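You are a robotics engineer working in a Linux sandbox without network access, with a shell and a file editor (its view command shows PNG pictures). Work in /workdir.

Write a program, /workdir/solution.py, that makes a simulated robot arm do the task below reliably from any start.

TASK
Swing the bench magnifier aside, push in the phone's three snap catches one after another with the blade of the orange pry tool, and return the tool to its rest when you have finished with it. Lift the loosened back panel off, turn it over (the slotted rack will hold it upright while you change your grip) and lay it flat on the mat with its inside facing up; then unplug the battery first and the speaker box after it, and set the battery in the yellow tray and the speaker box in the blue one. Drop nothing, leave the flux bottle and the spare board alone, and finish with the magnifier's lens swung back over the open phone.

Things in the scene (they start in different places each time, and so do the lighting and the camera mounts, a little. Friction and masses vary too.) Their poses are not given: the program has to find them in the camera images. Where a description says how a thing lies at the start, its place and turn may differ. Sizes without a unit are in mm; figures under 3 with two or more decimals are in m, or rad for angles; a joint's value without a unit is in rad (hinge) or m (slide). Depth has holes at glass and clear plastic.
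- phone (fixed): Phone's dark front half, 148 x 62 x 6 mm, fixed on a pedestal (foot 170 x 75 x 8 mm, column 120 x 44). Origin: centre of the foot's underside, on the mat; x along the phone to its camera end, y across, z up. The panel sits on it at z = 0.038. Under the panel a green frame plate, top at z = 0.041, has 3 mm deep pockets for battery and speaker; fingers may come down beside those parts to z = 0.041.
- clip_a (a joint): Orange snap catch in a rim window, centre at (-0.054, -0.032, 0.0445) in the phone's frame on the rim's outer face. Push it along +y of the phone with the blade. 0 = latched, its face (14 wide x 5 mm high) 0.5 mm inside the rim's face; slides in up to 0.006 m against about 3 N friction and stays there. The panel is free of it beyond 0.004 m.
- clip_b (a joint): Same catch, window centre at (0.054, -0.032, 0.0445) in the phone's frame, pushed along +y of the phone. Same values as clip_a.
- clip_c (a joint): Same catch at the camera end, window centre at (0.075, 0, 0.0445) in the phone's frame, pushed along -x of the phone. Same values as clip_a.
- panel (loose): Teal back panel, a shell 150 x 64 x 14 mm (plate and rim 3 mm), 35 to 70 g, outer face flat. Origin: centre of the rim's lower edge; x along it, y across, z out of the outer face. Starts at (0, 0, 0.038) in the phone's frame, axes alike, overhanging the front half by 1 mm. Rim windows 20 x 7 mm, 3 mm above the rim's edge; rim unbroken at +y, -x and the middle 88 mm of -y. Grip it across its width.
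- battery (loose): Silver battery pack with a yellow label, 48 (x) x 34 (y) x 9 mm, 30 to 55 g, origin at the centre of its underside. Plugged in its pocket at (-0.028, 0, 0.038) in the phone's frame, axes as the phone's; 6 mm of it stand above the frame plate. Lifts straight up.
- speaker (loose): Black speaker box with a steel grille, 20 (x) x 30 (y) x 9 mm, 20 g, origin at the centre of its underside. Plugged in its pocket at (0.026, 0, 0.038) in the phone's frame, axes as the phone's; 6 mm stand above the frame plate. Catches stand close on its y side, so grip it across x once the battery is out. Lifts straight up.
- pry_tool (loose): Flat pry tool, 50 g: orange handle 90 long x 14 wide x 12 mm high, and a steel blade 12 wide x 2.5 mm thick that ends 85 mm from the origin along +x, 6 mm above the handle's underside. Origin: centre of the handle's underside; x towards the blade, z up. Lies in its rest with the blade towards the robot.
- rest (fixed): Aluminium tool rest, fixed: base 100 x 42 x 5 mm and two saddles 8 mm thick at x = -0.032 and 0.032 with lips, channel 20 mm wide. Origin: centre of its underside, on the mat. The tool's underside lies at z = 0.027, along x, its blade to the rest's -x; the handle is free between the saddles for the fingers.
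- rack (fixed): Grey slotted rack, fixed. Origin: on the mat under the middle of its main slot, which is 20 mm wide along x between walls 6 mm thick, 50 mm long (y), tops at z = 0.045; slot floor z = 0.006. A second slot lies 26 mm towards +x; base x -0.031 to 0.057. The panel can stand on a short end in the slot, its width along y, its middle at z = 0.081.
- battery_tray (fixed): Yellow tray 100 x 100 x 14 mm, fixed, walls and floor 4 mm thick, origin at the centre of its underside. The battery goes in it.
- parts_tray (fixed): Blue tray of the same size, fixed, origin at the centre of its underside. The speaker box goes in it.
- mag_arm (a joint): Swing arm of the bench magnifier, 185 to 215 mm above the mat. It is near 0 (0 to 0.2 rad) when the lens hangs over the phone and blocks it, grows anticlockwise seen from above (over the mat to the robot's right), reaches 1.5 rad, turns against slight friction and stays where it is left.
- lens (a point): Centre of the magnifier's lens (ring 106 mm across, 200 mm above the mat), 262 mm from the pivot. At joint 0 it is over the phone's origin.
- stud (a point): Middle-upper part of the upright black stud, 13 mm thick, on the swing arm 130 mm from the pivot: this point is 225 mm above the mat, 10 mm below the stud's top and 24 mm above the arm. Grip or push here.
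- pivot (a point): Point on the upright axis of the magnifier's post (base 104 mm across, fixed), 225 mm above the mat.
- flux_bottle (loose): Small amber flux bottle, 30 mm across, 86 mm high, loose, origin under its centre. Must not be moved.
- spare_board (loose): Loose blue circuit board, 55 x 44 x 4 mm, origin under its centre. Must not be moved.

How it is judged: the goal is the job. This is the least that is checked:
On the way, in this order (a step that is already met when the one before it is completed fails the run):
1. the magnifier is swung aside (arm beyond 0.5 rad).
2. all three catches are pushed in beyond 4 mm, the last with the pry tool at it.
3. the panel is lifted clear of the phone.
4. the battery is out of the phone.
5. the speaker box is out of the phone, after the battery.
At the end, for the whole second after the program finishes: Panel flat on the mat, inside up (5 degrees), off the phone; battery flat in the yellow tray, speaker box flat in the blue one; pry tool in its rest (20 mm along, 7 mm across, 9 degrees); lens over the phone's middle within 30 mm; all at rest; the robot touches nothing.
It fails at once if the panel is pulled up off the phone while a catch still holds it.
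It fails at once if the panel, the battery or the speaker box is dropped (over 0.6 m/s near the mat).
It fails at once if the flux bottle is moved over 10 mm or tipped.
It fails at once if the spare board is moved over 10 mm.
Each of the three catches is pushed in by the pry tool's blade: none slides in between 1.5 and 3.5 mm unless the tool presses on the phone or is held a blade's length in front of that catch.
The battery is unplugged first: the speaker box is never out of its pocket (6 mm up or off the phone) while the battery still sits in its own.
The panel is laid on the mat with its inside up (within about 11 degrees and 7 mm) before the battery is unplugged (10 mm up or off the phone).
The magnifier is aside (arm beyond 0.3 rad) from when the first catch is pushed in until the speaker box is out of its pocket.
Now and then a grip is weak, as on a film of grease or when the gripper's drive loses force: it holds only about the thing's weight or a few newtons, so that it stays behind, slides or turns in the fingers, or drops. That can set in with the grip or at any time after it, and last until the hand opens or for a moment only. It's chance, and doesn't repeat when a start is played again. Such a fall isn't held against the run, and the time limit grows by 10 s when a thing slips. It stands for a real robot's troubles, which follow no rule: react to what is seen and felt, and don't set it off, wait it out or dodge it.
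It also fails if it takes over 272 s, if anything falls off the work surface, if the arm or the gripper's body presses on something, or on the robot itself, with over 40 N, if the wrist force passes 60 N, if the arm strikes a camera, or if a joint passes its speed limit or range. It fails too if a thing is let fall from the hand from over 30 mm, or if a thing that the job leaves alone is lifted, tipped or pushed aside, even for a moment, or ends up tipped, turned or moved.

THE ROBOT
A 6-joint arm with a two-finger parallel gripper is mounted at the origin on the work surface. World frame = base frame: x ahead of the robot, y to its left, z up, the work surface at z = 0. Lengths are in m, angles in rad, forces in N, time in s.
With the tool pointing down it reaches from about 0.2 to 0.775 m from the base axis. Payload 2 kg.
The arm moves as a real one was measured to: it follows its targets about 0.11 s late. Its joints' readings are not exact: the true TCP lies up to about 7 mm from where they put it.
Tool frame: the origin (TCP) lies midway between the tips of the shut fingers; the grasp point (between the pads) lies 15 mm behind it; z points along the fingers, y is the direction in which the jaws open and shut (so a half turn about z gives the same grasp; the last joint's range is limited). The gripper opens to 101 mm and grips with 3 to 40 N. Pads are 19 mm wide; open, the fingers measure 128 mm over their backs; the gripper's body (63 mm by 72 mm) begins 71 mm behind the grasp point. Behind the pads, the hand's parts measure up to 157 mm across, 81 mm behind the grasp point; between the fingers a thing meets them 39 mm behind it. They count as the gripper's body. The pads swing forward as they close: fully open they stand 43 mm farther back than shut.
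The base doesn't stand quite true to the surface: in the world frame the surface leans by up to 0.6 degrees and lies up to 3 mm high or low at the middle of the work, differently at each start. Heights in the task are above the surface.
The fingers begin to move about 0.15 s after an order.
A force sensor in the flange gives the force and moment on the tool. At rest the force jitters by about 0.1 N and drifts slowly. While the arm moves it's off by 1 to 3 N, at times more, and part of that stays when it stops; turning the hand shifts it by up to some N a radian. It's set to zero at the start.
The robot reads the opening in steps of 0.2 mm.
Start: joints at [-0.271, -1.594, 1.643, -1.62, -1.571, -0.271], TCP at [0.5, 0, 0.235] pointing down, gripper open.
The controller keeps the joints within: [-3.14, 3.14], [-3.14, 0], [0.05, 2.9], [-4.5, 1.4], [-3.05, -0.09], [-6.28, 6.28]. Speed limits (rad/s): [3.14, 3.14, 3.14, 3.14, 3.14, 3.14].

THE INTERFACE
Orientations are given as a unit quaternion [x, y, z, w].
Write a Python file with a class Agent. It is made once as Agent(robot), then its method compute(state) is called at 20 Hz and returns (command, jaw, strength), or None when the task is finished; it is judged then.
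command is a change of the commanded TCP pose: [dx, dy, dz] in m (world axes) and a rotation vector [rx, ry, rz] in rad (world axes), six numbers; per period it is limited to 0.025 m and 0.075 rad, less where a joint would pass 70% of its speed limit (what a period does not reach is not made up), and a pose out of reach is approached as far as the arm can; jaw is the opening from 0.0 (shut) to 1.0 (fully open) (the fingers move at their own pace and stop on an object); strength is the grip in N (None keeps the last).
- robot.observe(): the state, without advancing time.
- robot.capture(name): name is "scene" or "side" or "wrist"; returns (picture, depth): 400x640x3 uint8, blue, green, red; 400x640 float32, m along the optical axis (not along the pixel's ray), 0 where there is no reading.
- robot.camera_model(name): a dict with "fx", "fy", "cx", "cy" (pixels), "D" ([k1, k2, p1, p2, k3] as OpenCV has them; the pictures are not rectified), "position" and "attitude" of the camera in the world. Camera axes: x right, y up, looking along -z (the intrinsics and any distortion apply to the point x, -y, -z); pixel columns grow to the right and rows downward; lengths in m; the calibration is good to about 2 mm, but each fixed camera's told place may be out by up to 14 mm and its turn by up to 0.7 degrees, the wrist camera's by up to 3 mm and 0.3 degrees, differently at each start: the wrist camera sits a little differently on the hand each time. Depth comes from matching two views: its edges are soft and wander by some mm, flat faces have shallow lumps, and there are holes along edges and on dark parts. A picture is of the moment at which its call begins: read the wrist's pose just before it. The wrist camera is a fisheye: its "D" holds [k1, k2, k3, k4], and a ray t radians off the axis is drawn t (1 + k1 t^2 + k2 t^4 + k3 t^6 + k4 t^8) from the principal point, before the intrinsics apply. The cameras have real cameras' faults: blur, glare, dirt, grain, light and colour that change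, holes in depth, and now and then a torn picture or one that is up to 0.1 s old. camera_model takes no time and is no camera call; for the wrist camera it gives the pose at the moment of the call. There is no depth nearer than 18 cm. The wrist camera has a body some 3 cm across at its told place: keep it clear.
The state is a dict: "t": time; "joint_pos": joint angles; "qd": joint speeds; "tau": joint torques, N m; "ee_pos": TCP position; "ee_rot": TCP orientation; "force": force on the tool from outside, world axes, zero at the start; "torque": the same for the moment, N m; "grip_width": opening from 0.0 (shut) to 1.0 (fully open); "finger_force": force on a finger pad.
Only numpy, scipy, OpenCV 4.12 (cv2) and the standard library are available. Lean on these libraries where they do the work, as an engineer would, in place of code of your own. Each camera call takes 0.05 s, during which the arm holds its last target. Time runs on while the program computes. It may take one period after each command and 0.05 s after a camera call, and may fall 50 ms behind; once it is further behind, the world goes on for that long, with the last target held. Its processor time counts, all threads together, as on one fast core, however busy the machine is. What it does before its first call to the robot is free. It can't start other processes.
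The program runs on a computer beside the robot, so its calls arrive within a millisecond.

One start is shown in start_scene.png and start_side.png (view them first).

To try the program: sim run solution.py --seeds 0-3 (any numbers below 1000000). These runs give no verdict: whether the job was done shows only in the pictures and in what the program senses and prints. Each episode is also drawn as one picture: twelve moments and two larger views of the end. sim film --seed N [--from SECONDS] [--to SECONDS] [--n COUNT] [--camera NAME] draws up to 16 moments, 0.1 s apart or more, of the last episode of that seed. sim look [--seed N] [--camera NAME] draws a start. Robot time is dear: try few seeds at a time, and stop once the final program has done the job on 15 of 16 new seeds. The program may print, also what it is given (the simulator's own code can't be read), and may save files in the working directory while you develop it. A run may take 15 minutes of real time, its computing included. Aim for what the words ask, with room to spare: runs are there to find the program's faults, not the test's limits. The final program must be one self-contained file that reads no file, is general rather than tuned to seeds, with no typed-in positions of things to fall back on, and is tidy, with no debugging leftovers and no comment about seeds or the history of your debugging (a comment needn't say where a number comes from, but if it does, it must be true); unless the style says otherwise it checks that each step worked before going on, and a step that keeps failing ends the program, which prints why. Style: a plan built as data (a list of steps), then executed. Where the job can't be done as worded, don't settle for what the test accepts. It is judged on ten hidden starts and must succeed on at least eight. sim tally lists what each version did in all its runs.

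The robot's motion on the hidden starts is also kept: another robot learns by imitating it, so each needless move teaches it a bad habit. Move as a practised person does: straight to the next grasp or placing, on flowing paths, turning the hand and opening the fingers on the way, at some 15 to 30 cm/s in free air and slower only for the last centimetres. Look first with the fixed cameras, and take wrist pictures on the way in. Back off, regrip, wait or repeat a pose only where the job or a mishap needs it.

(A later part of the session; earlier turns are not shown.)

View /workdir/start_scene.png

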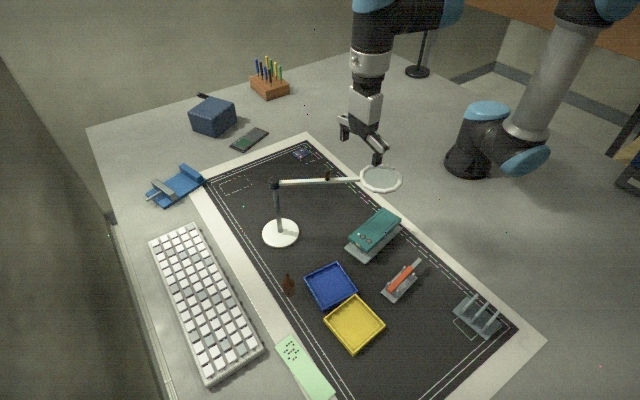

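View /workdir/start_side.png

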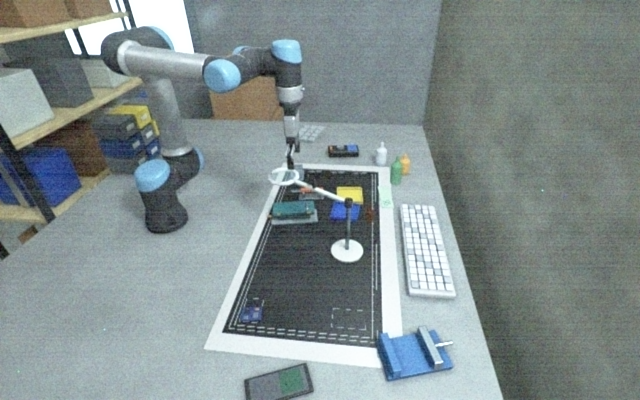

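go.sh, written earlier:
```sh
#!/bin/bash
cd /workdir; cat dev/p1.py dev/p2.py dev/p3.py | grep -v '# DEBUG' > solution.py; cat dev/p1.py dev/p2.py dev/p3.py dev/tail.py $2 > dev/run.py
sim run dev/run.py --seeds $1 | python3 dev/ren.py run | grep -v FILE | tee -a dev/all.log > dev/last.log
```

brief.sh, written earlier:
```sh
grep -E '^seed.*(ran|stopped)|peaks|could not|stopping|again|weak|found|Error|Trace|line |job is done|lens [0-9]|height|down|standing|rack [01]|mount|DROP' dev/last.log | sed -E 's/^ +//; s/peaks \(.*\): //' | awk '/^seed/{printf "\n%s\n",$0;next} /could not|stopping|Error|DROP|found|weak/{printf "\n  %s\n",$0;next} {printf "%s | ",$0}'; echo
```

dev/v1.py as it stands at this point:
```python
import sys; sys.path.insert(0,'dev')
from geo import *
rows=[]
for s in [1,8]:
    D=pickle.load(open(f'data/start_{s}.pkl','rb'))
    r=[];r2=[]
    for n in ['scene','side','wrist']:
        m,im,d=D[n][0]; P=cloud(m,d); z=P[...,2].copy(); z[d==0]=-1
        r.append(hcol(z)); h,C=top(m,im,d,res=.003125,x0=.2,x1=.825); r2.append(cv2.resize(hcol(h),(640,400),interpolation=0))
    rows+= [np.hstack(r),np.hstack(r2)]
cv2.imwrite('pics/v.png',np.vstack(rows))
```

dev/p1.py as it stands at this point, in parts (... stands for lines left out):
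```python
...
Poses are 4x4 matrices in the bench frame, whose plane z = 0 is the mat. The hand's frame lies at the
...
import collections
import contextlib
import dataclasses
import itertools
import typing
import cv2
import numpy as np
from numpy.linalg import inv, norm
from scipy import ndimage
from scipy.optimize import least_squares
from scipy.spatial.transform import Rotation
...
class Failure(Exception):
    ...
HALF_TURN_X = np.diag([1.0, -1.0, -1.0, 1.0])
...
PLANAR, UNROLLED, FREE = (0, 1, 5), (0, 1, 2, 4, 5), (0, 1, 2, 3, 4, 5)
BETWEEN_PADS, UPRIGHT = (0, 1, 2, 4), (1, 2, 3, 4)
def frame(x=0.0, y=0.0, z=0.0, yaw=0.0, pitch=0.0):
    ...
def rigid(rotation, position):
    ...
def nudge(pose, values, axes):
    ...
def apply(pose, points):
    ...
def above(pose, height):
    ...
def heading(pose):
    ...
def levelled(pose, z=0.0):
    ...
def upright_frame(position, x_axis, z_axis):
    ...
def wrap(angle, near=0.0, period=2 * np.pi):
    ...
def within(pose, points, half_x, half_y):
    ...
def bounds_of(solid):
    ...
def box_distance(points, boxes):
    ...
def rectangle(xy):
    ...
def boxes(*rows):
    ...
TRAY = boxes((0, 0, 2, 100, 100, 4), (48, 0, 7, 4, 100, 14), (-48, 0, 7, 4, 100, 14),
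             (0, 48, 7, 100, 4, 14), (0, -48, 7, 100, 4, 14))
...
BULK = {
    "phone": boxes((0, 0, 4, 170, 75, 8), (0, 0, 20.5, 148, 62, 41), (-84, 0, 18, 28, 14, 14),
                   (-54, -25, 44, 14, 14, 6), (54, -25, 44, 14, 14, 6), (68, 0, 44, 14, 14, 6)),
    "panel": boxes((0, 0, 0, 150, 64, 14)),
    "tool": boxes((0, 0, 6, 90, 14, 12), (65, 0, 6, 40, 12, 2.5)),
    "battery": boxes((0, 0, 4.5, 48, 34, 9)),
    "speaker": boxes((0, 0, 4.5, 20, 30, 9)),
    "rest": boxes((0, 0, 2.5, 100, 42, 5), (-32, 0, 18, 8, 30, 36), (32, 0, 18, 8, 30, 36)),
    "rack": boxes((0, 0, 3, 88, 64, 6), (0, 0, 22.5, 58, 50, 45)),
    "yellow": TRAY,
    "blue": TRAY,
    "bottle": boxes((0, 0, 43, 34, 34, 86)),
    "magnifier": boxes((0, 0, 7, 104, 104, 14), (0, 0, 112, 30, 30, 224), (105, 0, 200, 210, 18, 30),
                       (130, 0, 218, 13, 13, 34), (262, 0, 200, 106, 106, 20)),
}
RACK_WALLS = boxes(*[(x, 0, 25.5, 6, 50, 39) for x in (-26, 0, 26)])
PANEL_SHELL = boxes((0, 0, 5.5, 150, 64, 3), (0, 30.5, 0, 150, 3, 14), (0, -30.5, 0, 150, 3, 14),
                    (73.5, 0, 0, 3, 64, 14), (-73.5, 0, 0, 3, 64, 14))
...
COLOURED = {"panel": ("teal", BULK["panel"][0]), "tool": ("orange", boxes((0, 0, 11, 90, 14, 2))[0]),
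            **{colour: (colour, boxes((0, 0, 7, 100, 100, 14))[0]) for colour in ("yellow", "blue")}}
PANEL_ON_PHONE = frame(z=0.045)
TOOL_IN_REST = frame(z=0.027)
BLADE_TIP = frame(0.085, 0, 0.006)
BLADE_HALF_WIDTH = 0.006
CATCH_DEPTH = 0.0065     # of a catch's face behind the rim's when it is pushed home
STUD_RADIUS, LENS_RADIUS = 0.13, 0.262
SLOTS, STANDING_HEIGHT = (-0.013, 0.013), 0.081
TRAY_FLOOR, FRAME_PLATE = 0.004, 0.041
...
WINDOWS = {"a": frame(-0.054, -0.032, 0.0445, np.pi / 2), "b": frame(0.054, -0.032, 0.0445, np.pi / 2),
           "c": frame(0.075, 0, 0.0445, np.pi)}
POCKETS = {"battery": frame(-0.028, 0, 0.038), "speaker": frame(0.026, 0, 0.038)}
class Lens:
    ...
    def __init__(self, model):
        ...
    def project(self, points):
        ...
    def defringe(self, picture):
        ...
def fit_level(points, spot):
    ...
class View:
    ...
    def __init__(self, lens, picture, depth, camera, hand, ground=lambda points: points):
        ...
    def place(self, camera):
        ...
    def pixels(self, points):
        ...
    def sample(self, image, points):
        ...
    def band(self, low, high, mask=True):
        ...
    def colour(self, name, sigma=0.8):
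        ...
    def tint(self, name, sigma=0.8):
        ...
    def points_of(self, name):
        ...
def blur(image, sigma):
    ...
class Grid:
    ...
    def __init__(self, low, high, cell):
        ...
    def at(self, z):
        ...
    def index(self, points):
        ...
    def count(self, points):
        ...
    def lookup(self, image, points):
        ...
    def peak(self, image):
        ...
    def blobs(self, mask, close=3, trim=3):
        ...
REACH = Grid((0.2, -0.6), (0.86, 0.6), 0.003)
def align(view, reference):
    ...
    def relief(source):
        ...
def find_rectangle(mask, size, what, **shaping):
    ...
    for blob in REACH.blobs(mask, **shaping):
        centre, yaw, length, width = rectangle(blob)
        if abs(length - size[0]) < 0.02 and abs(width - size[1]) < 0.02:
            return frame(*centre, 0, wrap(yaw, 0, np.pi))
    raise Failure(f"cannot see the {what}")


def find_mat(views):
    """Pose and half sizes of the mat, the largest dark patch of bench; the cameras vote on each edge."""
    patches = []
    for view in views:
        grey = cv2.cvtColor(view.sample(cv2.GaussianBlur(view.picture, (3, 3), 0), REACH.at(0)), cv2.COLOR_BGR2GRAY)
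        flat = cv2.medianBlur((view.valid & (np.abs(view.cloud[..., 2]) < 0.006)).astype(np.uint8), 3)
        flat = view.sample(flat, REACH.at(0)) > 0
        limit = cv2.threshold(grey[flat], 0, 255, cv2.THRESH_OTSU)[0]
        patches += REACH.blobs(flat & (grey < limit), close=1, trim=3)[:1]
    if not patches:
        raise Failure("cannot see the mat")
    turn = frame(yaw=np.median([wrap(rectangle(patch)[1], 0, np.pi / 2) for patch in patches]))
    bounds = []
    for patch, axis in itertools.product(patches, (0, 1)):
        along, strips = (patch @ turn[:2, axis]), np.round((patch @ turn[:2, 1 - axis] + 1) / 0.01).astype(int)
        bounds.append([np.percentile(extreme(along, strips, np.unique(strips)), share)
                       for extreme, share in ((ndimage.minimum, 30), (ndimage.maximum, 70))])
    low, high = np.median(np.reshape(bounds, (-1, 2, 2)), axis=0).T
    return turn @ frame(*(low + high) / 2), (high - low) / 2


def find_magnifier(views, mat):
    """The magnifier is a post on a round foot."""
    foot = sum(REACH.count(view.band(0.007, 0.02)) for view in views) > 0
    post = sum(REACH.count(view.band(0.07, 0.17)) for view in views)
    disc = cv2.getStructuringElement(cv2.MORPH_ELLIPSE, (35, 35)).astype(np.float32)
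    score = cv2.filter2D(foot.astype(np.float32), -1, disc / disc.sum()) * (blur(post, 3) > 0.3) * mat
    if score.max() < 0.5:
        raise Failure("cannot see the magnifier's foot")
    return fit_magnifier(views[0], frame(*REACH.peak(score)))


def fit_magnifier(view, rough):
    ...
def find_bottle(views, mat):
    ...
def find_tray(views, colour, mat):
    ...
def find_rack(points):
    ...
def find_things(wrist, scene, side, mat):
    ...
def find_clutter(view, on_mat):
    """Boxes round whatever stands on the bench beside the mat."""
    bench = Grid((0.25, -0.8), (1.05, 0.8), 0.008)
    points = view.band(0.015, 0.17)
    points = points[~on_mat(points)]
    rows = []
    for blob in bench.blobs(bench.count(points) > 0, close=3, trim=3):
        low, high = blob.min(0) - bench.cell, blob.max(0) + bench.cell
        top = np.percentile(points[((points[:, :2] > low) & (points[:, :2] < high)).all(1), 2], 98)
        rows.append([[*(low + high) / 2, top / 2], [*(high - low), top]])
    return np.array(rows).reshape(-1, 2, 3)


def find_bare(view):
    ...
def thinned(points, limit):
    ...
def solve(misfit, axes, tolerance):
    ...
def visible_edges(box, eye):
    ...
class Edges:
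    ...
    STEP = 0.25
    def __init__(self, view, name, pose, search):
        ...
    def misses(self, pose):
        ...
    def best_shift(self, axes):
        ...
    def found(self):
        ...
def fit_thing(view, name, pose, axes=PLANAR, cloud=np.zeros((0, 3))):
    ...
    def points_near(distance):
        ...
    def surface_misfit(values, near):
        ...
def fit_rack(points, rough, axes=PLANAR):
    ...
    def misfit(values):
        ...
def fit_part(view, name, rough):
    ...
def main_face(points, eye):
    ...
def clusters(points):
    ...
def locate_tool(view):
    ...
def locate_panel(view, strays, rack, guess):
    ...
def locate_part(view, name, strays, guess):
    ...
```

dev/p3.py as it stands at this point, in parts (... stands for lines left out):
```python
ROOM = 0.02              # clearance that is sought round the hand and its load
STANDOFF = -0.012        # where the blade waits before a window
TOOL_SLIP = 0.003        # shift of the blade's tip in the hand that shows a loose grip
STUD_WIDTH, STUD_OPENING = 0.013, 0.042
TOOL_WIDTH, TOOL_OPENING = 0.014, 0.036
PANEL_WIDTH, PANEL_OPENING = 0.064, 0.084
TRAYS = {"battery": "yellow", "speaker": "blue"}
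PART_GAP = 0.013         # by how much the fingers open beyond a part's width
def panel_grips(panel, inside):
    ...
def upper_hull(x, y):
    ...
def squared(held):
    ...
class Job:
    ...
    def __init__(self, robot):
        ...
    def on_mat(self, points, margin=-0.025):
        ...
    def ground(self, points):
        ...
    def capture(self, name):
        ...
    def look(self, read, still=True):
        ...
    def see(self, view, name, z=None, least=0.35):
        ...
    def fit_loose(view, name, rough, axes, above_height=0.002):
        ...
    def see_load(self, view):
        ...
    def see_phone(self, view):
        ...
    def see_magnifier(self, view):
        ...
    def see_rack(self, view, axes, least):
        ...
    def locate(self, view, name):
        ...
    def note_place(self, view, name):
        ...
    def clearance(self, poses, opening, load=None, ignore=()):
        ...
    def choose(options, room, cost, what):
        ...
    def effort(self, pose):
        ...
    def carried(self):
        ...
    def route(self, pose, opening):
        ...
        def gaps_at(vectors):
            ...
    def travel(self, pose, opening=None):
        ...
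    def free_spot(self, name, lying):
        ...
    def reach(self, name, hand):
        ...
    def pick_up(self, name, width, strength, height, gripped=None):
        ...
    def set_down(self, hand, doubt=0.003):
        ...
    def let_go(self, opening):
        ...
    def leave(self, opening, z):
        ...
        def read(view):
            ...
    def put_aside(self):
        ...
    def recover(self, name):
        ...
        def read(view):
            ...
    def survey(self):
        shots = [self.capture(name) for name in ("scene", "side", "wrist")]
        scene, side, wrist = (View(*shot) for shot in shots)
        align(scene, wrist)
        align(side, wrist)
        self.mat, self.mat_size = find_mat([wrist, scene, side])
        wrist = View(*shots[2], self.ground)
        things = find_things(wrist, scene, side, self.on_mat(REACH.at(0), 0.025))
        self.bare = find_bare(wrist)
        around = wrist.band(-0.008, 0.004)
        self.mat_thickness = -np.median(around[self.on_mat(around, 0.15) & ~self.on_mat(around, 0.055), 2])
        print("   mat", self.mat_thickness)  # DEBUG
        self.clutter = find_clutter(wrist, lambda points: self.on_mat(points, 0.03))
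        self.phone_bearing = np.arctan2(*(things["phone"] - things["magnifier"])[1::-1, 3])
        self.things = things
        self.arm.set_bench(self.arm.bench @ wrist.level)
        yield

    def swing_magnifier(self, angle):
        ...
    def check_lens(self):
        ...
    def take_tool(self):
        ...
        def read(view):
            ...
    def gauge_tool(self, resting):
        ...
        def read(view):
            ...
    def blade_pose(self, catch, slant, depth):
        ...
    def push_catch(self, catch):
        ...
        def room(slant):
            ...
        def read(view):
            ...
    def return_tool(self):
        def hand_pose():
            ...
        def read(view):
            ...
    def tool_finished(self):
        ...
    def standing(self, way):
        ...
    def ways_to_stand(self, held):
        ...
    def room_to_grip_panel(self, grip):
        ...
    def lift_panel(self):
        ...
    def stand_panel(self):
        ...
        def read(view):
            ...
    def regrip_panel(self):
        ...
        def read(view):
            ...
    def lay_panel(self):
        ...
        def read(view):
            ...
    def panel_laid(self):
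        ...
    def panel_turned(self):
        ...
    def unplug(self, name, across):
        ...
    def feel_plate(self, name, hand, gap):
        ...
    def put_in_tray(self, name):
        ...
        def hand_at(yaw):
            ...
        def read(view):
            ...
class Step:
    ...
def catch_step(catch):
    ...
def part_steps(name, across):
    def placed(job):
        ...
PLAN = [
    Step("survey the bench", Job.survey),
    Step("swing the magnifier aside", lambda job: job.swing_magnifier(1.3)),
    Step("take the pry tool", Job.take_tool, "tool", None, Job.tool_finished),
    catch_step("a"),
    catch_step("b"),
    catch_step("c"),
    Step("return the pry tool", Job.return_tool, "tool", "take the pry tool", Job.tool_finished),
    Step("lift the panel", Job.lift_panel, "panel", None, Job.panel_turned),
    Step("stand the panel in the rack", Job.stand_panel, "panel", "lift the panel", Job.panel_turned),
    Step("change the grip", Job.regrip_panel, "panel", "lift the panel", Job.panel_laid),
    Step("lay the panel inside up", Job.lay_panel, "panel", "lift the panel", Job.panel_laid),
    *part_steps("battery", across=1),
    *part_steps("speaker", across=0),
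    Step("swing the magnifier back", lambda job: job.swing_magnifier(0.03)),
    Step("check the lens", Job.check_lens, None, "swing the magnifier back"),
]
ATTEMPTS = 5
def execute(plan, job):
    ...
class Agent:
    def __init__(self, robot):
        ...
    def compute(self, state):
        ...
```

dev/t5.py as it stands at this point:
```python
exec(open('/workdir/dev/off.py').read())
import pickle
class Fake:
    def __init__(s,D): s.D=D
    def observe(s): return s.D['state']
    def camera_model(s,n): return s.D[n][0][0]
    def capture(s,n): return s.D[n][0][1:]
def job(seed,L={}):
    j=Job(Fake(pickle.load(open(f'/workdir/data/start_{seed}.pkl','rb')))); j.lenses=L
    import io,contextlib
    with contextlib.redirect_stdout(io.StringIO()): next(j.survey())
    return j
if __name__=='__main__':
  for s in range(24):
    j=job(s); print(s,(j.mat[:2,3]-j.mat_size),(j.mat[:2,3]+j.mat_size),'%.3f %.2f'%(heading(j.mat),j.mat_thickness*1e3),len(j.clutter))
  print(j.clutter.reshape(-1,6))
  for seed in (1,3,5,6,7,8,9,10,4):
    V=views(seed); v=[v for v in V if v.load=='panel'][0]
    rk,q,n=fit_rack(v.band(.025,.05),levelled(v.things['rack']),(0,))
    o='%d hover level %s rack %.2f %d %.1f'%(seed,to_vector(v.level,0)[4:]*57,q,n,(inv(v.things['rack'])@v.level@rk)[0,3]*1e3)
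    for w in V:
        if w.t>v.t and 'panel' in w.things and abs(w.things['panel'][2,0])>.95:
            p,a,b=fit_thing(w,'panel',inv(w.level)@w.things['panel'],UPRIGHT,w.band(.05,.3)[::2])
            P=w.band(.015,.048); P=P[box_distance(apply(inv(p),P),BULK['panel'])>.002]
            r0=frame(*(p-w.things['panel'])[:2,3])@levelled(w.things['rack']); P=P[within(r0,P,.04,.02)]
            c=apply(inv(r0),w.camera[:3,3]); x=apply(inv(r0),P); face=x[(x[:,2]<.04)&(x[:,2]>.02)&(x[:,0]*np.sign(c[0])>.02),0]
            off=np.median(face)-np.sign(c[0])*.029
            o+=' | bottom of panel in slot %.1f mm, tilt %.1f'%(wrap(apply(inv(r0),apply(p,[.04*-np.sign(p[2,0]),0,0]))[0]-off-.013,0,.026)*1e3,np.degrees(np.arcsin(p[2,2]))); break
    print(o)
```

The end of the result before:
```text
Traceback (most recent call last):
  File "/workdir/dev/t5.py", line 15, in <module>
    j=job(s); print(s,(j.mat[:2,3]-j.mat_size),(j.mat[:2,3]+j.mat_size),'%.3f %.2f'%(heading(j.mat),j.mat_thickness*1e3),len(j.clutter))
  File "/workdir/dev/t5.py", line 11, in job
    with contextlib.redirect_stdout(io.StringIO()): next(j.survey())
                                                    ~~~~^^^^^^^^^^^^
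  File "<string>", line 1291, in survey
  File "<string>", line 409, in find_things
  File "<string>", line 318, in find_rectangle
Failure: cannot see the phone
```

```bash
cd /workdir; export OMP_NUM_THREADS=1 OPENBLAS_NUM_THREADS=1; wc -l dev/p?.py; grep -hE '^(def|class) |^    def ' dev/p?.py | sort | uniq -d; python3 - <<'E'
__name__='x'
exec(open('dev/t5.py').read())
j=Job(Fake(pickle.load(open(f'/workdir/data/start_0.pkl','rb'))))
shots=[j.capture(n) for n in ("scene","side","wrist")]
scene,side,wrist=(View(*s) for s in shots); align(scene,wrist); align(side,wrist)
print(find_mat([wrist,scene,side]))
cv2.imwrite('pics/v.png',np.hstack([(REACH.count(v.band(.046,.059))>0)*255 for v in (wrist,scene,side)]).astype(np.uint8))
tops = sum(REACH.count(view.band(0.046, 0.059)) for view in (wrist,scene,side))
print([rectangle(b) for b in REACH.blobs(tops>0,trim=5)])
E
```

```text
  657 dev/p1.py
  218 dev/p2.py
  809 dev/p3.py
 1684 total
    def __init__(self, robot):
(array([[ 1.   , -0.004,  0.   ,  0.639],
       [ 0.004,  1.   ,  0.   , -0.009],
       [ 0.   ,  0.   ,  1.   ,  0.   ],
       [ 0.   ,  0.   ,  0.   ,  1.   ]]), array([0.148, 0.437]))
[(array([ 0.495, -0.003]), np.float64(2.9037566555952856), 0.15187367248535155, 0.07333052062988281)]
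```

```bash
cd /workdir; export OMP_NUM_THREADS=1 OPENBLAS_NUM_THREADS=1; sed -i 's/((ndimage.minimum, 30), (ndimage.maximum, 70))/((ndimage.minimum, 10), (ndimage.maximum, 90))/' dev/p1.py; python3 dev/t5.py
```

```text
0 [ 0.37  -0.448] [0.787 0.437] 0.004 2.87 9
1 [ 0.367 -0.436] [0.859 0.434] 0.000 2.99 10
2 [ 0.367 -0.443] [0.784 0.433] 0.000 2.88 10
3 [ 0.372 -0.439] [0.786 0.438] 0.009 2.85 9
4 [ 0.375 -0.438] [0.79  0.437] 0.009 2.92 10
5 [ 0.373 -0.443] [0.792 0.43 ] 0.000 2.81 9
6 [ 0.37  -0.439] [0.788 0.435] 0.011 2.87 10
7 [ 0.37 -0.44] [0.79  0.437] 0.004 2.81 10
8 [ 0.368 -0.439] [0.788 0.439] -0.004 2.83 10
9 [ 0.373 -0.406] [0.79 0.43] 0.000 2.76 8
10 [ 0.364 -0.449] [0.83  0.443] 0.103 2.97 10
11 [ 0.363 -0.443] [0.786 0.44 ] 0.000 2.85 10
12 [ 0.373 -0.431] [0.791 0.438] 0.007 2.80 9
13 [ 0.376 -0.44 ] [0.79 0.43] 0.000 2.83 9
14 [ 0.367 -0.435] [0.786 0.441] 0.007 2.82 10
15 [ 0.369 -0.437] [0.79 0.44] 0.004 2.94 8
16 [ 0.364 -0.431] [0.787 0.442] 0.004 2.87 10
17 [ 0.372 -0.446] [0.789 0.434] 0.014 2.83 10
18 [ 0.369 -0.44 ] [0.788 0.434] -0.008 2.87 8
19 [ 0.365 -0.434] [0.785 0.445] 0.021 2.89 9
20 [ 0.37  -0.436] [0.79 0.44] 0.000 2.80 8
21 [ 0.371 -0.442] [0.788 0.436] -0.005 2.85 10
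22 [ 0.367 -0.44 ] [0.79  0.434] 0.000 2.86 10
23 [ 0.37 -0.44] [0.786 0.436] 0.000 2.83 10
[[ 0.898 -0.056  0.014  0.104  0.44   0.029]
 [ 0.602 -0.712  0.044  0.184  0.184  0.088]
 [ 0.63   0.6    0.02   0.176  0.12   0.04 ]
 [ 0.426  0.748  0.011  0.136  0.112  0.021]
 [ 0.898 -0.44   0.019  0.088  0.104  0.038]
 [ 0.81   0.516  0.048  0.072  0.08   0.095]
 [ 0.298 -0.784  0.056  0.104  0.04   0.113]
 [ 0.798 -0.5    0.019  0.048  0.08   0.039]
 [ 0.298  0.128  0.049  0.056  0.04   0.098]
 [ 0.886  0.432  0.032  0.032  0.04   0.063]]
1 hover level [-0.866 -0.448] rack 0.91 252 -6.2 | bottom of panel in slot -0.3 mm, tilt -0.0
3 hover level [-0.721 -0.385] rack 0.89 298 1.8 | bottom of panel in slot -0.2 mm, tilt -0.2
5 hover level [ 0.643 -0.139] rack 0.86 243 2.9 | bottom of panel in slot -1.1 mm, tilt -0.7
6 hover level [-0.843 -0.504] rack 0.74 197 0.5 | bottom of panel in slot -0.2 mm, tilt -0.2
7 hover level [-0.777 -0.29 ] rack 0.87 196 -1.0 | bottom of panel in slot 0.4 mm, tilt -0.8
8 hover level [-0.766 -0.319] rack 0.83 217 0.5 | bottom of panel in slot 0.4 mm, tilt -0.4
9 hover level [ 0.76  -0.061] rack 0.87 237 0.3
10 hover level [ 0.615 -0.297] rack 0.89 241 -0.1 | bottom of panel in slot -0.9 mm, tilt -0.8
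4 hover level [ 0.283 -0.214] rack 0.87 209 4.0 | bottom of panel in slot -0.2 mm, tilt 0.2
```

```bash
cd /workdir; export OMP_NUM_THREADS=1 OPENBLAS_NUM_THREADS=1; python3 - <<'E'
s=open('dev/p1.py').read()
a=s.index("def find_mat"); b=s.index("def find_magnifier")
s=s[:a]+'''def find_mat(views):
    """Pose and half sizes of the mat, which lies square to the base: its dark face ends at a white border."""
    greys = [view.sample(cv2.cvtColor(view.picture, cv2.COLOR_BGR2GRAY), REACH.at(0)) for view in views]
    shade = np.log(np.array([cv2.medianBlur(grey, 5) for grey in greys]) + 10.0)
    bounds = []
    for axis in (0, 1):
        rise = np.median(ndimage.gaussian_filter1d(shade, 1.5, axis=axis + 1, order=1), axis=2 - axis).mean(0)
        middle = len(rise) // 2
        edges = rise[:middle].argmin(), middle + rise[middle:].argmax()
        if min(-rise[edges[0]], rise[edges[1]]) < 0.02:
            raise Failure("cannot see the mat")
        bounds.append(REACH.low[axis] + (np.array(edges) + 0.5) * REACH.cell)
    low, high = np.transpose(bounds)
    return frame(*(low + high) / 2), (high - low) / 2


'''+s[b:]
s=s.replace("    points = view.band(0.015, 0.17)\n","    points = view.band(0.015, 0.17, blur(view.valid, 1.5) > 0.9)\n")
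s=s.replace("rise = np.median(ndimage.gaussian_filter1d(shade, 1.5, axis=axis + 1, order=1), axis=2 - axis).mean(0)","rise = ndimage.gaussian_filter1d(shade, 1.5, axis=axis + 1, order=1).clip(-0.2, 0.2).mean((0, 2 - axis))")
open('dev/p1.py','w').write(s)
s=open('dev/p3.py').read()
s=s.replace("find_mat([wrist, scene, side])","find_mat([wrist, scene])")
open('dev/p3.py','w').write(s)
s=open('dev/off.py').read().replace("r[8],.002","r[8],.00285"); open('dev/off.py','w').write(s)
E
python3 - <<'E'
__name__='x'
exec(open('dev/t5.py').read())
for s in range(24):
    j=job(s); c=j.clutter.reshape(-1,6); print(s,(j.mat[:2,3]-j.mat_size),(j.mat[:2,3]+j.mat_size),'%.2f'%(j.mat_thickness*1e3),len(c), c[(c[:,0]<.8)&(abs(c[:,1])<.5)])
E
time dev/go.sh 4,9,11,12; bash dev/brief.sh
```

```text
0 [ 0.367 -0.443] [0.786 0.436] 2.87 8 []
1 [ 0.37 -0.44] [0.786 0.443] 2.89 7 []
2 [ 0.367 -0.443] [0.784 0.436] 2.89 7 []
3 [ 0.37 -0.44] [0.786 0.436] 2.86 7 []
4 [ 0.37 -0.44] [0.79  0.436] 2.94 7 []
5 [ 0.373 -0.443] [0.79  0.436] 2.82 7 []
6 [ 0.37 -0.44] [0.786 0.436] 2.88 8 []
7 [ 0.37 -0.44] [0.786 0.436] 2.81 8 []
8 [ 0.37  -0.443] [0.786 0.436] 2.83 7 []
9 [ 0.37  -0.446] [0.79  0.436] 2.83 7 []
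10 [ 0.367 -0.44 ] [0.786 0.44 ] 2.91 7 [[ 0.798 -0.496  0.02   0.048  0.072  0.039]]
11 [ 0.367 -0.443] [0.784 0.436] 2.85 8 []
12 [ 0.37  -0.443] [0.79  0.436] 2.81 7 []
13 [ 0.373 -0.443] [0.79  0.434] 2.83 7 []
14 [ 0.367 -0.44 ] [0.786 0.436] 2.84 7 []
15 [ 0.37 -0.44] [0.79 0.44] 2.93 7 []
16 [ 0.367 -0.443] [0.786 0.44 ] 2.88 7 []
17 [ 0.37  -0.443] [0.79  0.436] 2.84 7 []
18 [ 0.37  -0.446] [0.79  0.436] 2.88 7 []
19 [ 0.363 -0.44 ] [0.786 0.44 ] 2.93 8 [[ 0.586 -0.496  0.046  0.056  0.04   0.091]]
20 [ 0.37 -0.44] [0.786 0.436] 2.80 7 [[ 0.798 -0.492  0.02   0.048  0.064  0.039]]
21 [ 0.37  -0.443] [0.79  0.436] 2.84 7 []
22 [ 0.37  -0.443] [0.786 0.436] 2.86 7 []
23 [ 0.37  -0.443] [0.786 0.434] 2.83 7 []

seed 4: ran (66.12 s, 1.42 s of it while the program computed)
{'wrist_N': 20.36, 'joint_speed': 0.57} | mount 0.8 | rack 0.94 1264 [-2.7  3.8 -0.8 -1.2  0.6 -0.1] | down True -0.1 | choose stand the panel in the rack 1 0.055 | rack 0.92 202 [ 4.1 -0.   2.  -0.  -0.4  0.5] | down True -0.3 | standing [ 0.  -0.6  5.9 -0.   0.  -0.3] | down True 0.8 | height 2.3 | down True -0.0 | down True -0.0 | lens 26.8 0.051277279499522876 | 
  61.1 s: could not check the lens: the lens is 27 mm from the phone's middle
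lens 9.2 0.033862033011251125 | the job is done | 
seed 9: ran (73.04 s, 0.74 s of it while the program computed)
{'wrist_N': 20.39, 'joint_speed': 0.5} | mount -0.9 | rack 0.97 1329 [ 1.2  1.3 -0.3 -1.8  0.2  0.4] | down True 0.3 | 
  15.7 s: could not push catch a: the pry tool was loose in the fingers and has been put back

  found tool [ 0.536  0.224  0.027 -2.946 -0.001  0.002]
rack 0.95 1378 [ 0.2 -0.6  0.  -0.4 -0.1  0. ] | down True 0.0 | choose stand the panel in the rack 1 0.055 | rack 0.83 234 [ 0.4  0.   0.7  0.  -0.3  0.3] | down True -0.4 | standing [-0.  -2.   1.  -0.   0.5 -0.6] | down True 10.4 | (again: the panel does not lie as it should ) | height -0.9 | down True 0.3 | down True -0.0 | lens 7.0 0.0399750154025158 | the job is done | 
seed 11: ran (76.33 s, 0.53 s of it while the program computed)
{'wrist_N': 16.21, 'joint_speed': 0.5} | mount -0.1 | rack 0.98 1000 [ 1.2 -3.5 -0.4  1.7 -0.3  0. ] | down True 6.3 | 
  23.1 s: could not return the pry tool: the pry tool met the rest too high
rack 0.97 1019 [ 0.   0.3 -0.   0.4  0.   0. ] | down True 6.3 | 
  24.4 s: could not return the pry tool: the pry tool met the rest too high
rack 0.96 1018 [-0.1 -0.1  0.   0.1  0.   0. ] | down True 6.3 | 
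  25.7 s: could not return the pry tool: the pry tool met the rest too high
rack 0.97 1040 [ 0.  -0.2  0.  -0.1 -0.  -0. ] | down True 6.3 | 
  27.0 s: could not return the pry tool: the pry tool met the rest too high

  found tool [ 0.479  0.268  0.     3.081  0.006 -0.004]
rack 0.99 954 [-0.1  0.  -0.  -0.2 -0.  -0. ] | down True 0.3 | rack 0.91 221 [ 1.4 -0.   0.7 -0.  -0.1  0.4] | down True 0.4 | standing [-0.   0.1  4.6  0.  -0.  -0.3] | down True 0.1 | height 0.9 | down True -0.1 | down True -0.1 | lens 19.6 0.05995817830100103 | the job is done | 
seed 12: ran (62.38 s, 0.53 s of it while the program computed)
{'wrist_N': 18.7, 'joint_speed': 0.51} | mount 1.3 | rack 0.97 1330 [-3.7  5.2 -0.1 -0.7  0.5 -0.2] | down True -0.0 | choose stand the panel in the rack 0 0.055 | rack 0.81 163 [ 0.9  0.   0.7 -0.  -0.1 -0.7] | down True -0.9 | standing [-0.   0.1 -1.6  0.   0.4 -0.1] | down True 4.9 | height -2.0 | down True 0.3 | down True 3.1 | lens 2.5 0.02972472491545375 | the job is done | 

real	2m14.300s
user	0m0.115s
sys	0m0.040s
```

```bash
cd /workdir; export OMP_NUM_THREADS=1 OPENBLAS_NUM_THREADS=1; awk '/^seed/{s=$2} s=="9:"&&/^    (9|1[0-5])\.[0-9] s/{p=1} s=="9:"&&/found tool/{p=0} p' dev/last.log | head -20; for s in 9 12; do awk -v S="$s:" '/^seed/{s=$2} s==S&&/lay the panel/{p=1} /unplug the batt/{p=0} p' dev/last.log; done;  awk '/^seed/{s=$2} s=="11:"&&/take the pry/{p=1} /could not/{p=0} p' dev/last.log | head -40;  awk '/^seed/{s=$2} s=="12:"&&/unplug the speaker/{p=1} /swing/{p=0} p' dev/last.log
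python3 - <<'E'
exec(open('dev/off.py').read())
for seed in (9,11,12):
    last=None;o=[]
    for st,sent,op,b,load in logs(seed):
        if load and (last is None or abs(st['finger_force']-last)>4): o.append('%.2f %s %.1f/%.1f'%(st['t'],load,st['finger_force'],st['grip_width']*101)); last=st['finger_force']
        if not load: last=None
    print(seed,o)
V=views(11); V9=views(9); V12=views(12)
sheet([v for v in V if 7<v.t<10 or 21<v.t<23]+[v for v in V9 if 12<v.t<14 or 49<v.t<52.5][:4]+[v for v in views(4) if v.t>57][:4]+[V12[-3]],cols=4)
E
```

View /workdir/pics/v.png

```text
    9.7 s: push catch a
       choose reach catch a 11 0.055
       travel 0.083 [ 0.51 -0.19  0.03  1.71  0.    0.  ]
       see panel 0.97
       moved panel [-0.8  4.8  0.  -1.1  0.   0. ]
       loose tool 0.81 0.99
       in hand [-1.   0.4 -3.4  0.   8.  -0. ]
       tip [-18.3  -1.1 -15.3] 15.3
       travel 0.095 [ 0.53  0.22  0.06  3.33 -0.15  0.  ]
       loose tool 0.93 0.92
       in hand [-0.1 -0.5 -0.1  0.   0.2  0. ]
       rack 0.97 1329 [ 1.2  1.3 -0.3 -1.8  0.2  0.4]
       down True 0.3
       see tool 0.98
       moved tool [-0.3 -0.2  0.  -0.3  0.   0. ]
       place tool True [ 0.536  0.223  0.027 -2.951  0.     0.   ]
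    15.7 s: could not push catch a: the pry tool was loose in the fingers and has been put back
       choose look for the tool 0 0.055
       travel 0.13 [0.61 0.24 0.13 3.33 0.   0.  ]
       place tool True [ 0.536  0.224  0.027 -2.946  0.006  0.   ]
    47.5 s: lay the panel inside up
       travel 0.122 [ 0.47  0.15  0.04  2.09 -0.79 -0.  ]
       loose panel 0.48 0.98
       in hand [ 2.5  0.2  0.2  0.  -0.6  0. ]
       down True 10.4
       loose panel 0.51 0.99
       moved panel [-0.4 -0.6 -0.7  0.7  3.1  0.7]
       place panel False [ 0.477  0.133  0.018  2.082 -0.054 -3.129]
       (again: the panel does not lie as it should )
       loose panel 0.13 0.92
       moved panel [  6.4 -13.5   9.8  -2.6  -3.   -1.3]
       place panel True [ 0.462  0.132  0.009  2.128 -0.001  3.128]
    36.7 s: lay the panel inside up
       travel 0.134 [ 0.49  0.3   0.04  5.24 -0.78  0.  ]
       loose panel 0.51 0.96
       in hand [ 2.2  1.   0.8  0.  -0.3 -0. ]
       down True 4.9
       loose panel 0.59 0.95
       moved panel [-1.9  4.1  3.1  1.  -0.2  2.7]
       place panel True [ 0.473  0.313  0.009 -1.065  0.004 -3.095]
    5.0 s: take the pry tool
       travel 0.255 [0.45 0.17 0.07 3.28 0.   0.  ]
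       see tool 0.98
       moved tool [1.6 2.1 0.  3.5 0.  0. ]
       mount -0.1
    9.7 s: push catch a
       choose reach catch a 11 0.055
       travel 0.083 [ 0.39 -0.2   0.03  1.35  0.    0.  ]
       see panel 0.96
       moved panel [ 7.   0.4  0.  -1.2  0.   0. ]
       loose tool 0.98 0.99
       in hand [-0.3 -0.   0.5  0.   0.2  0. ]
       tip [-13.4   6.6   1.2] 0.4
       see panel 0.98
       moved panel [-0.3 -0.   0.   0.1  0.   0. ]
       loose tool 1.0 0.97
       in hand [-0.2  0.   0.7  0.  -0.2  0. ]
       tip [ 6.9 -0.3  1.1] 1.1
    14.0 s: push catch b
       choose reach catch b 11 0.044
       travel 0.034 [ 0.5  -0.22  0.03  1.32 -0.01 -0.  ]
       see panel 0.93
       moved panel [0.1 1.6 0.  0.1 0.  0. ]
       loose tool 0.98 0.99
       in hand [-0.3  0.   0.6  0.  -0.3  0. ]
       tip [-14.    1.6   1.2] 1.1
       see panel 0.89
       moved panel [-0.6 -0.7  0.  -0.   0.   0. ]
       loose tool 0.97 0.98
       in hand [-0.8 -0.   0.1  0.   0.6 -0. ]
       tip [ 6.4 -0.7 -0.9] 1.2
    16.9 s: push catch c
       choose reach catch c 11 0.055
       travel 0.081 [ 0.65 -0.12  0.04  2.9   0.01 -0.01]
       see panel 0.74
       moved panel [-0.7  2.8  0.  -0.2  0.   0. ]
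       loose tool 0.95 1.0
       in hand [ 0.3  0.   0.5  0.   0.2 -0. ]
       tip [-11.7   2.3   1.3] 0.4
       see panel 0.77
    48.6 s: unplug the speaker
       choose grip the speaker 0 0.055
       travel 0.084 [ 0.51 -0.01  0.08  1.39 -0.   -0.  ]
       moved speaker [3.9 2.7 0.  0.  0.  0. ]
    52.0 s: set the speaker in the blue tray
       choose reach the blue tray 18 0.055
       travel 0.07 [ 0.68  0.21  0.05  1.52  0.   -0.  ]
       see blue 0.83
       moved blue [-0.5  2.5  0.  -0.   0.   0. ]
       down True 3.1
       moved speaker [ 3.7 -0.3  0.   0.   0.   0. ]
       place speaker True [ 0.683  0.211  0.004 -0.056  0.     0.   ]
9 ['9.19 tool 35.3/12.3', '10.64 tool 6.4/13.7', '10.74 tool 43.1/11.6', '20.44 tool 35.5/11.6', '38.19 panel 39.5/62.9', '46.84 panel 37.8/62.7', '54.59 battery 26.0/32.6', '62.09 speaker 27.0/18.2']
11 ['9.18 tool 34.8/12.5', '36.48 tool 35.0/11.8', '42.13 panel 39.5/62.9', '50.78 panel 37.7/63.1', '58.73 battery 26.7/32.6', '65.73 speaker 26.6/18.2']
12 ['9.03 tool 35.6/12.1', '27.27 panel 39.5/62.9', '36.02 panel 36.2/62.7', '44.92 battery 26.2/32.6', '51.48 speaker 26.8/18.2', '52.92 speaker 10.0/19.4', '52.98 speaker 1.7/19.9', '53.02 speaker 33.6/17.5']
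```

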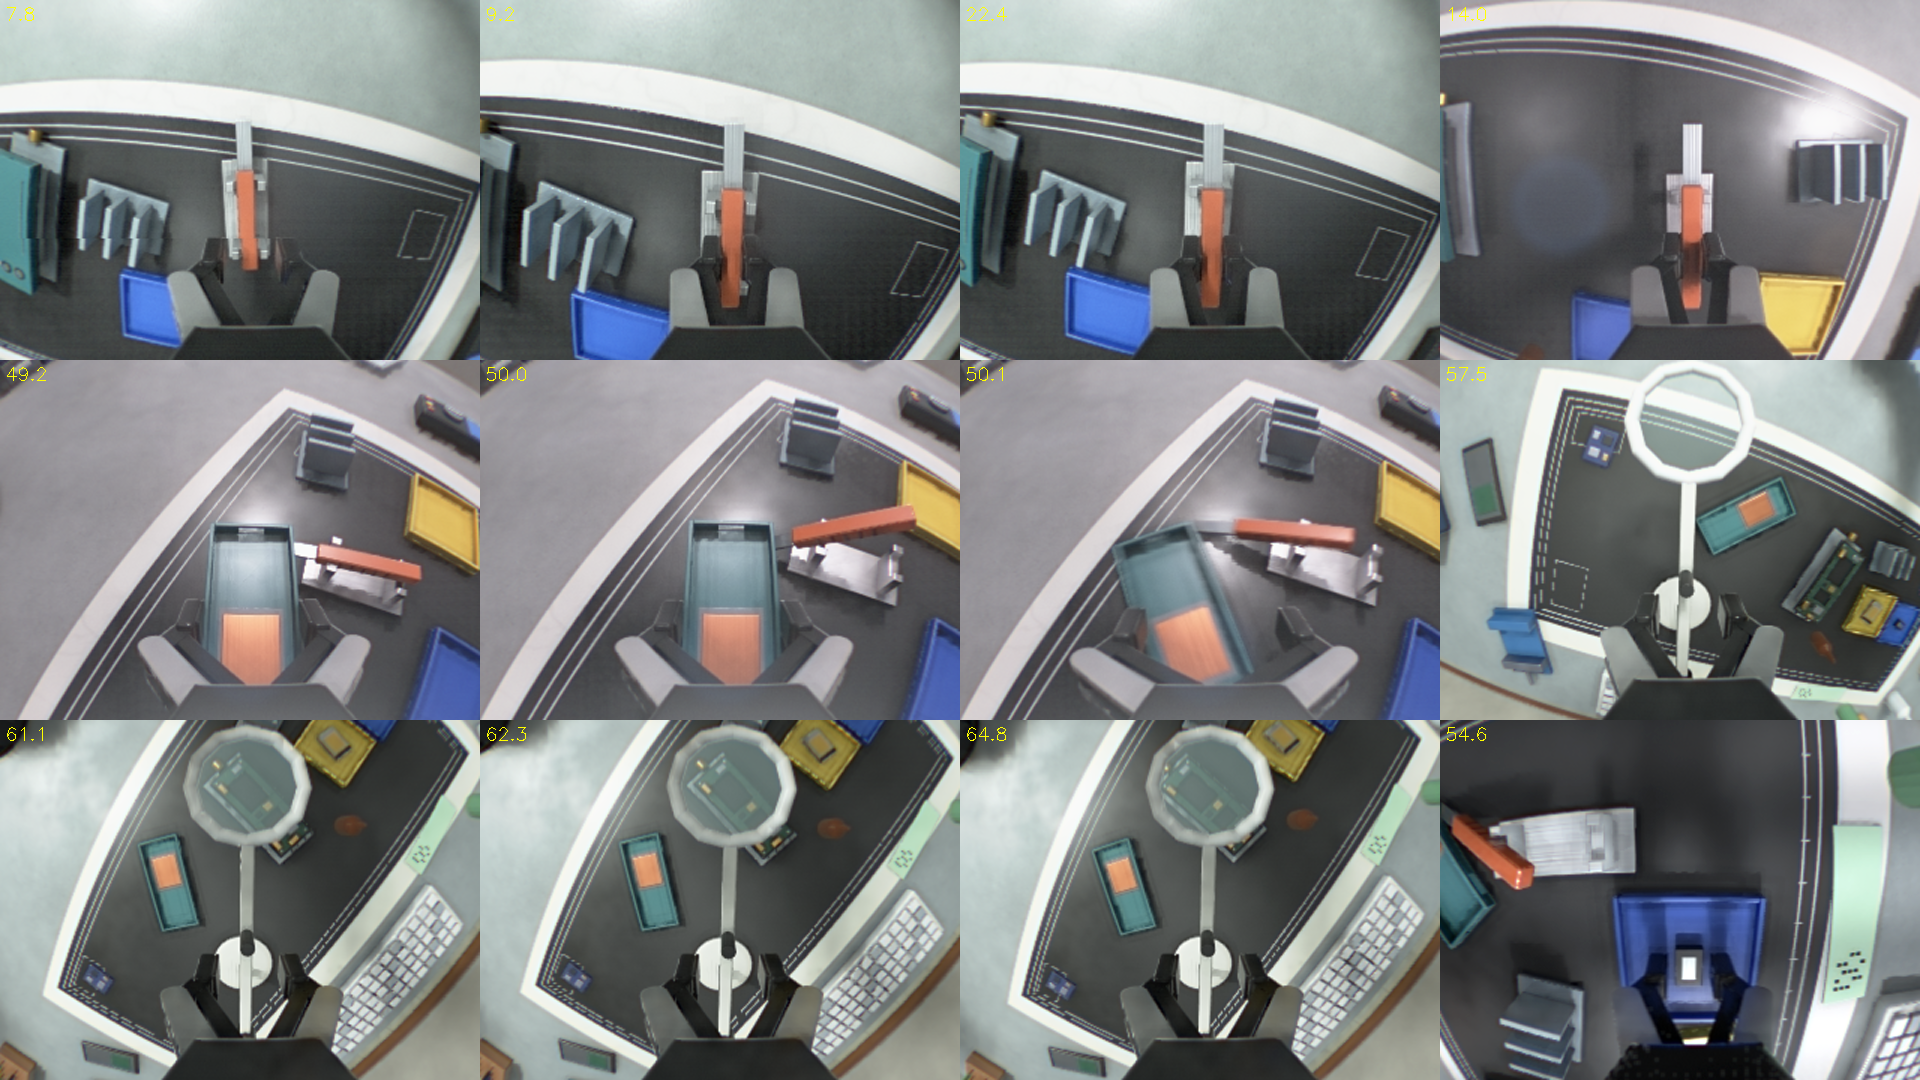

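```bash
cd /workdir; export OMP_NUM_THREADS=1 OPENBLAS_NUM_THREADS=1; grep -h "place panel" dev/all.log; python3 - <<'E'
exec(open('dev/off.py').read())
import glob,pickle
def score(p):
    g=cv2.blur(cv2.cvtColor(p,cv2.COLOR_BGR2GRAY).astype(np.float32),(3,1))
    g=np.diff(g,axis=1)
    up,lo=g[:-1,40:-40],g[1:]
    ks=range(-14,15)
    c=np.array([np.einsum('ij,ij->i',up,lo[:,40+k:lo.shape[1]-40+k]) for k in ks])/np.sqrt(np.einsum('ij,ij->i',up,up)*np.einsum('ij,ij->i',lo[:,40:-40],lo[:,40:-40])+1)
    drop=ndimage.median_filter(c[14],7)-c[14]
    gain=np.delete(c,[14],0).max(0)-c[14]
    r=np.argmax(np.minimum(drop,gain)); return round(float(min(drop[r],gain[r])),2),int(r),int(c[:,r].argmax()-14),round(float(drop.max()),2)
res=[]
for f in sorted(glob.glob('data/run_*.pkl')):
    for r in stream(f):
        if r[0]=='view': res.append((*score(r[4]),f[9:-4],r[1],round(r[2],1)))
for s in range(24):
    D=pickle.load(open(f'data/start_{s}.pkl','rb'))
    for n in ('scene','side','wrist'):
        for k in (0,1): res.append((*score(D[n][k][1]),'s%d'%s,n,k))
res.sort(reverse=True); print(len(res)); [print(r) for r in res[:22]]; print(sorted([r[3] for r in res])[-25:])
E
```

```text
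       place panel True [ 0.634 -0.069  0.007 -1.595  0.002 -3.14 ]
       place panel False [ 0.464  0.113  0.007 -1.313 -0.001  0.005]
       place panel True [0.429 0.289 0.007 1.552 0.005 3.134]
       place panel True [ 0.489 -0.105  0.007 -0.798  0.007  3.138]
       place panel False [ 0.477  0.133  0.018  2.082 -0.054 -3.129]
       place panel True [ 0.462  0.132  0.009  2.128 -0.001  3.128]
       place panel True [ 0.657 -0.119  0.007  1.817  0.002  3.142]
       place panel True [ 0.473  0.313  0.009 -1.065  0.004 -3.095]
487
(0.36, 145, -2, 0.61, '7', 'wrist', 55.2)
(0.28, 334, 1, 0.28, '12', 'wrist', 24.1)
(0.26, 163, -3, 0.26, 's14', 'scene', 0)
(0.25, 78, -2, 0.25, 's20', 'scene', 1)
(0.24, 78, -2, 0.24, 's20', 'scene', 0)
(0.23, 30, 5, 0.23, 's7', 'scene', 1)
(0.22, 185, -2, 0.31, 's8', 'scene', 1)
(0.22, 185, -2, 0.31, 's8', 'scene', 0)
(0.22, 185, -2, 0.31, '8', 'scene', 0.0)
(0.22, 30, 5, 0.23, 's7', 'scene', 0)
(0.22, 30, 5, 0.23, '7', 'scene', 0.0)
(0.22, 27, 2, 0.22, 's15', 'scene', 1)
(0.22, 27, 2, 0.22, 's15', 'scene', 0)
(0.21, 328, 1, 0.3, '12', 'wrist', 9.0)
(0.21, 223, 1, 0.21, 's17', 'scene', 0)
(0.21, 57, 7, 0.27, 's18', 'side', 1)
(0.21, 18, 2, 0.24, '9', 'side', 0.0)
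(0.21, 18, 2, 0.23, 's9', 'side', 0)
(0.2, 223, 1, 0.2, 's17', 'scene', 1)
(0.2, 37, -2, 0.43, 's18', 'scene', 1)
(0.19, 113, 1, 0.33, 's12', 'scene', 1)
(0.19, 113, 1, 0.33, 's12', 'scene', 0)
[0.38, 0.38, 0.39, 0.39, 0.39, 0.39, 0.4, 0.4, 0.4, 0.4, 0.41, 0.41, 0.42, 0.43, 0.43, 0.43, 0.46, 0.46, 0.47, 0.47, 0.49, 0.49, 0.5, 0.5, 0.61]
```

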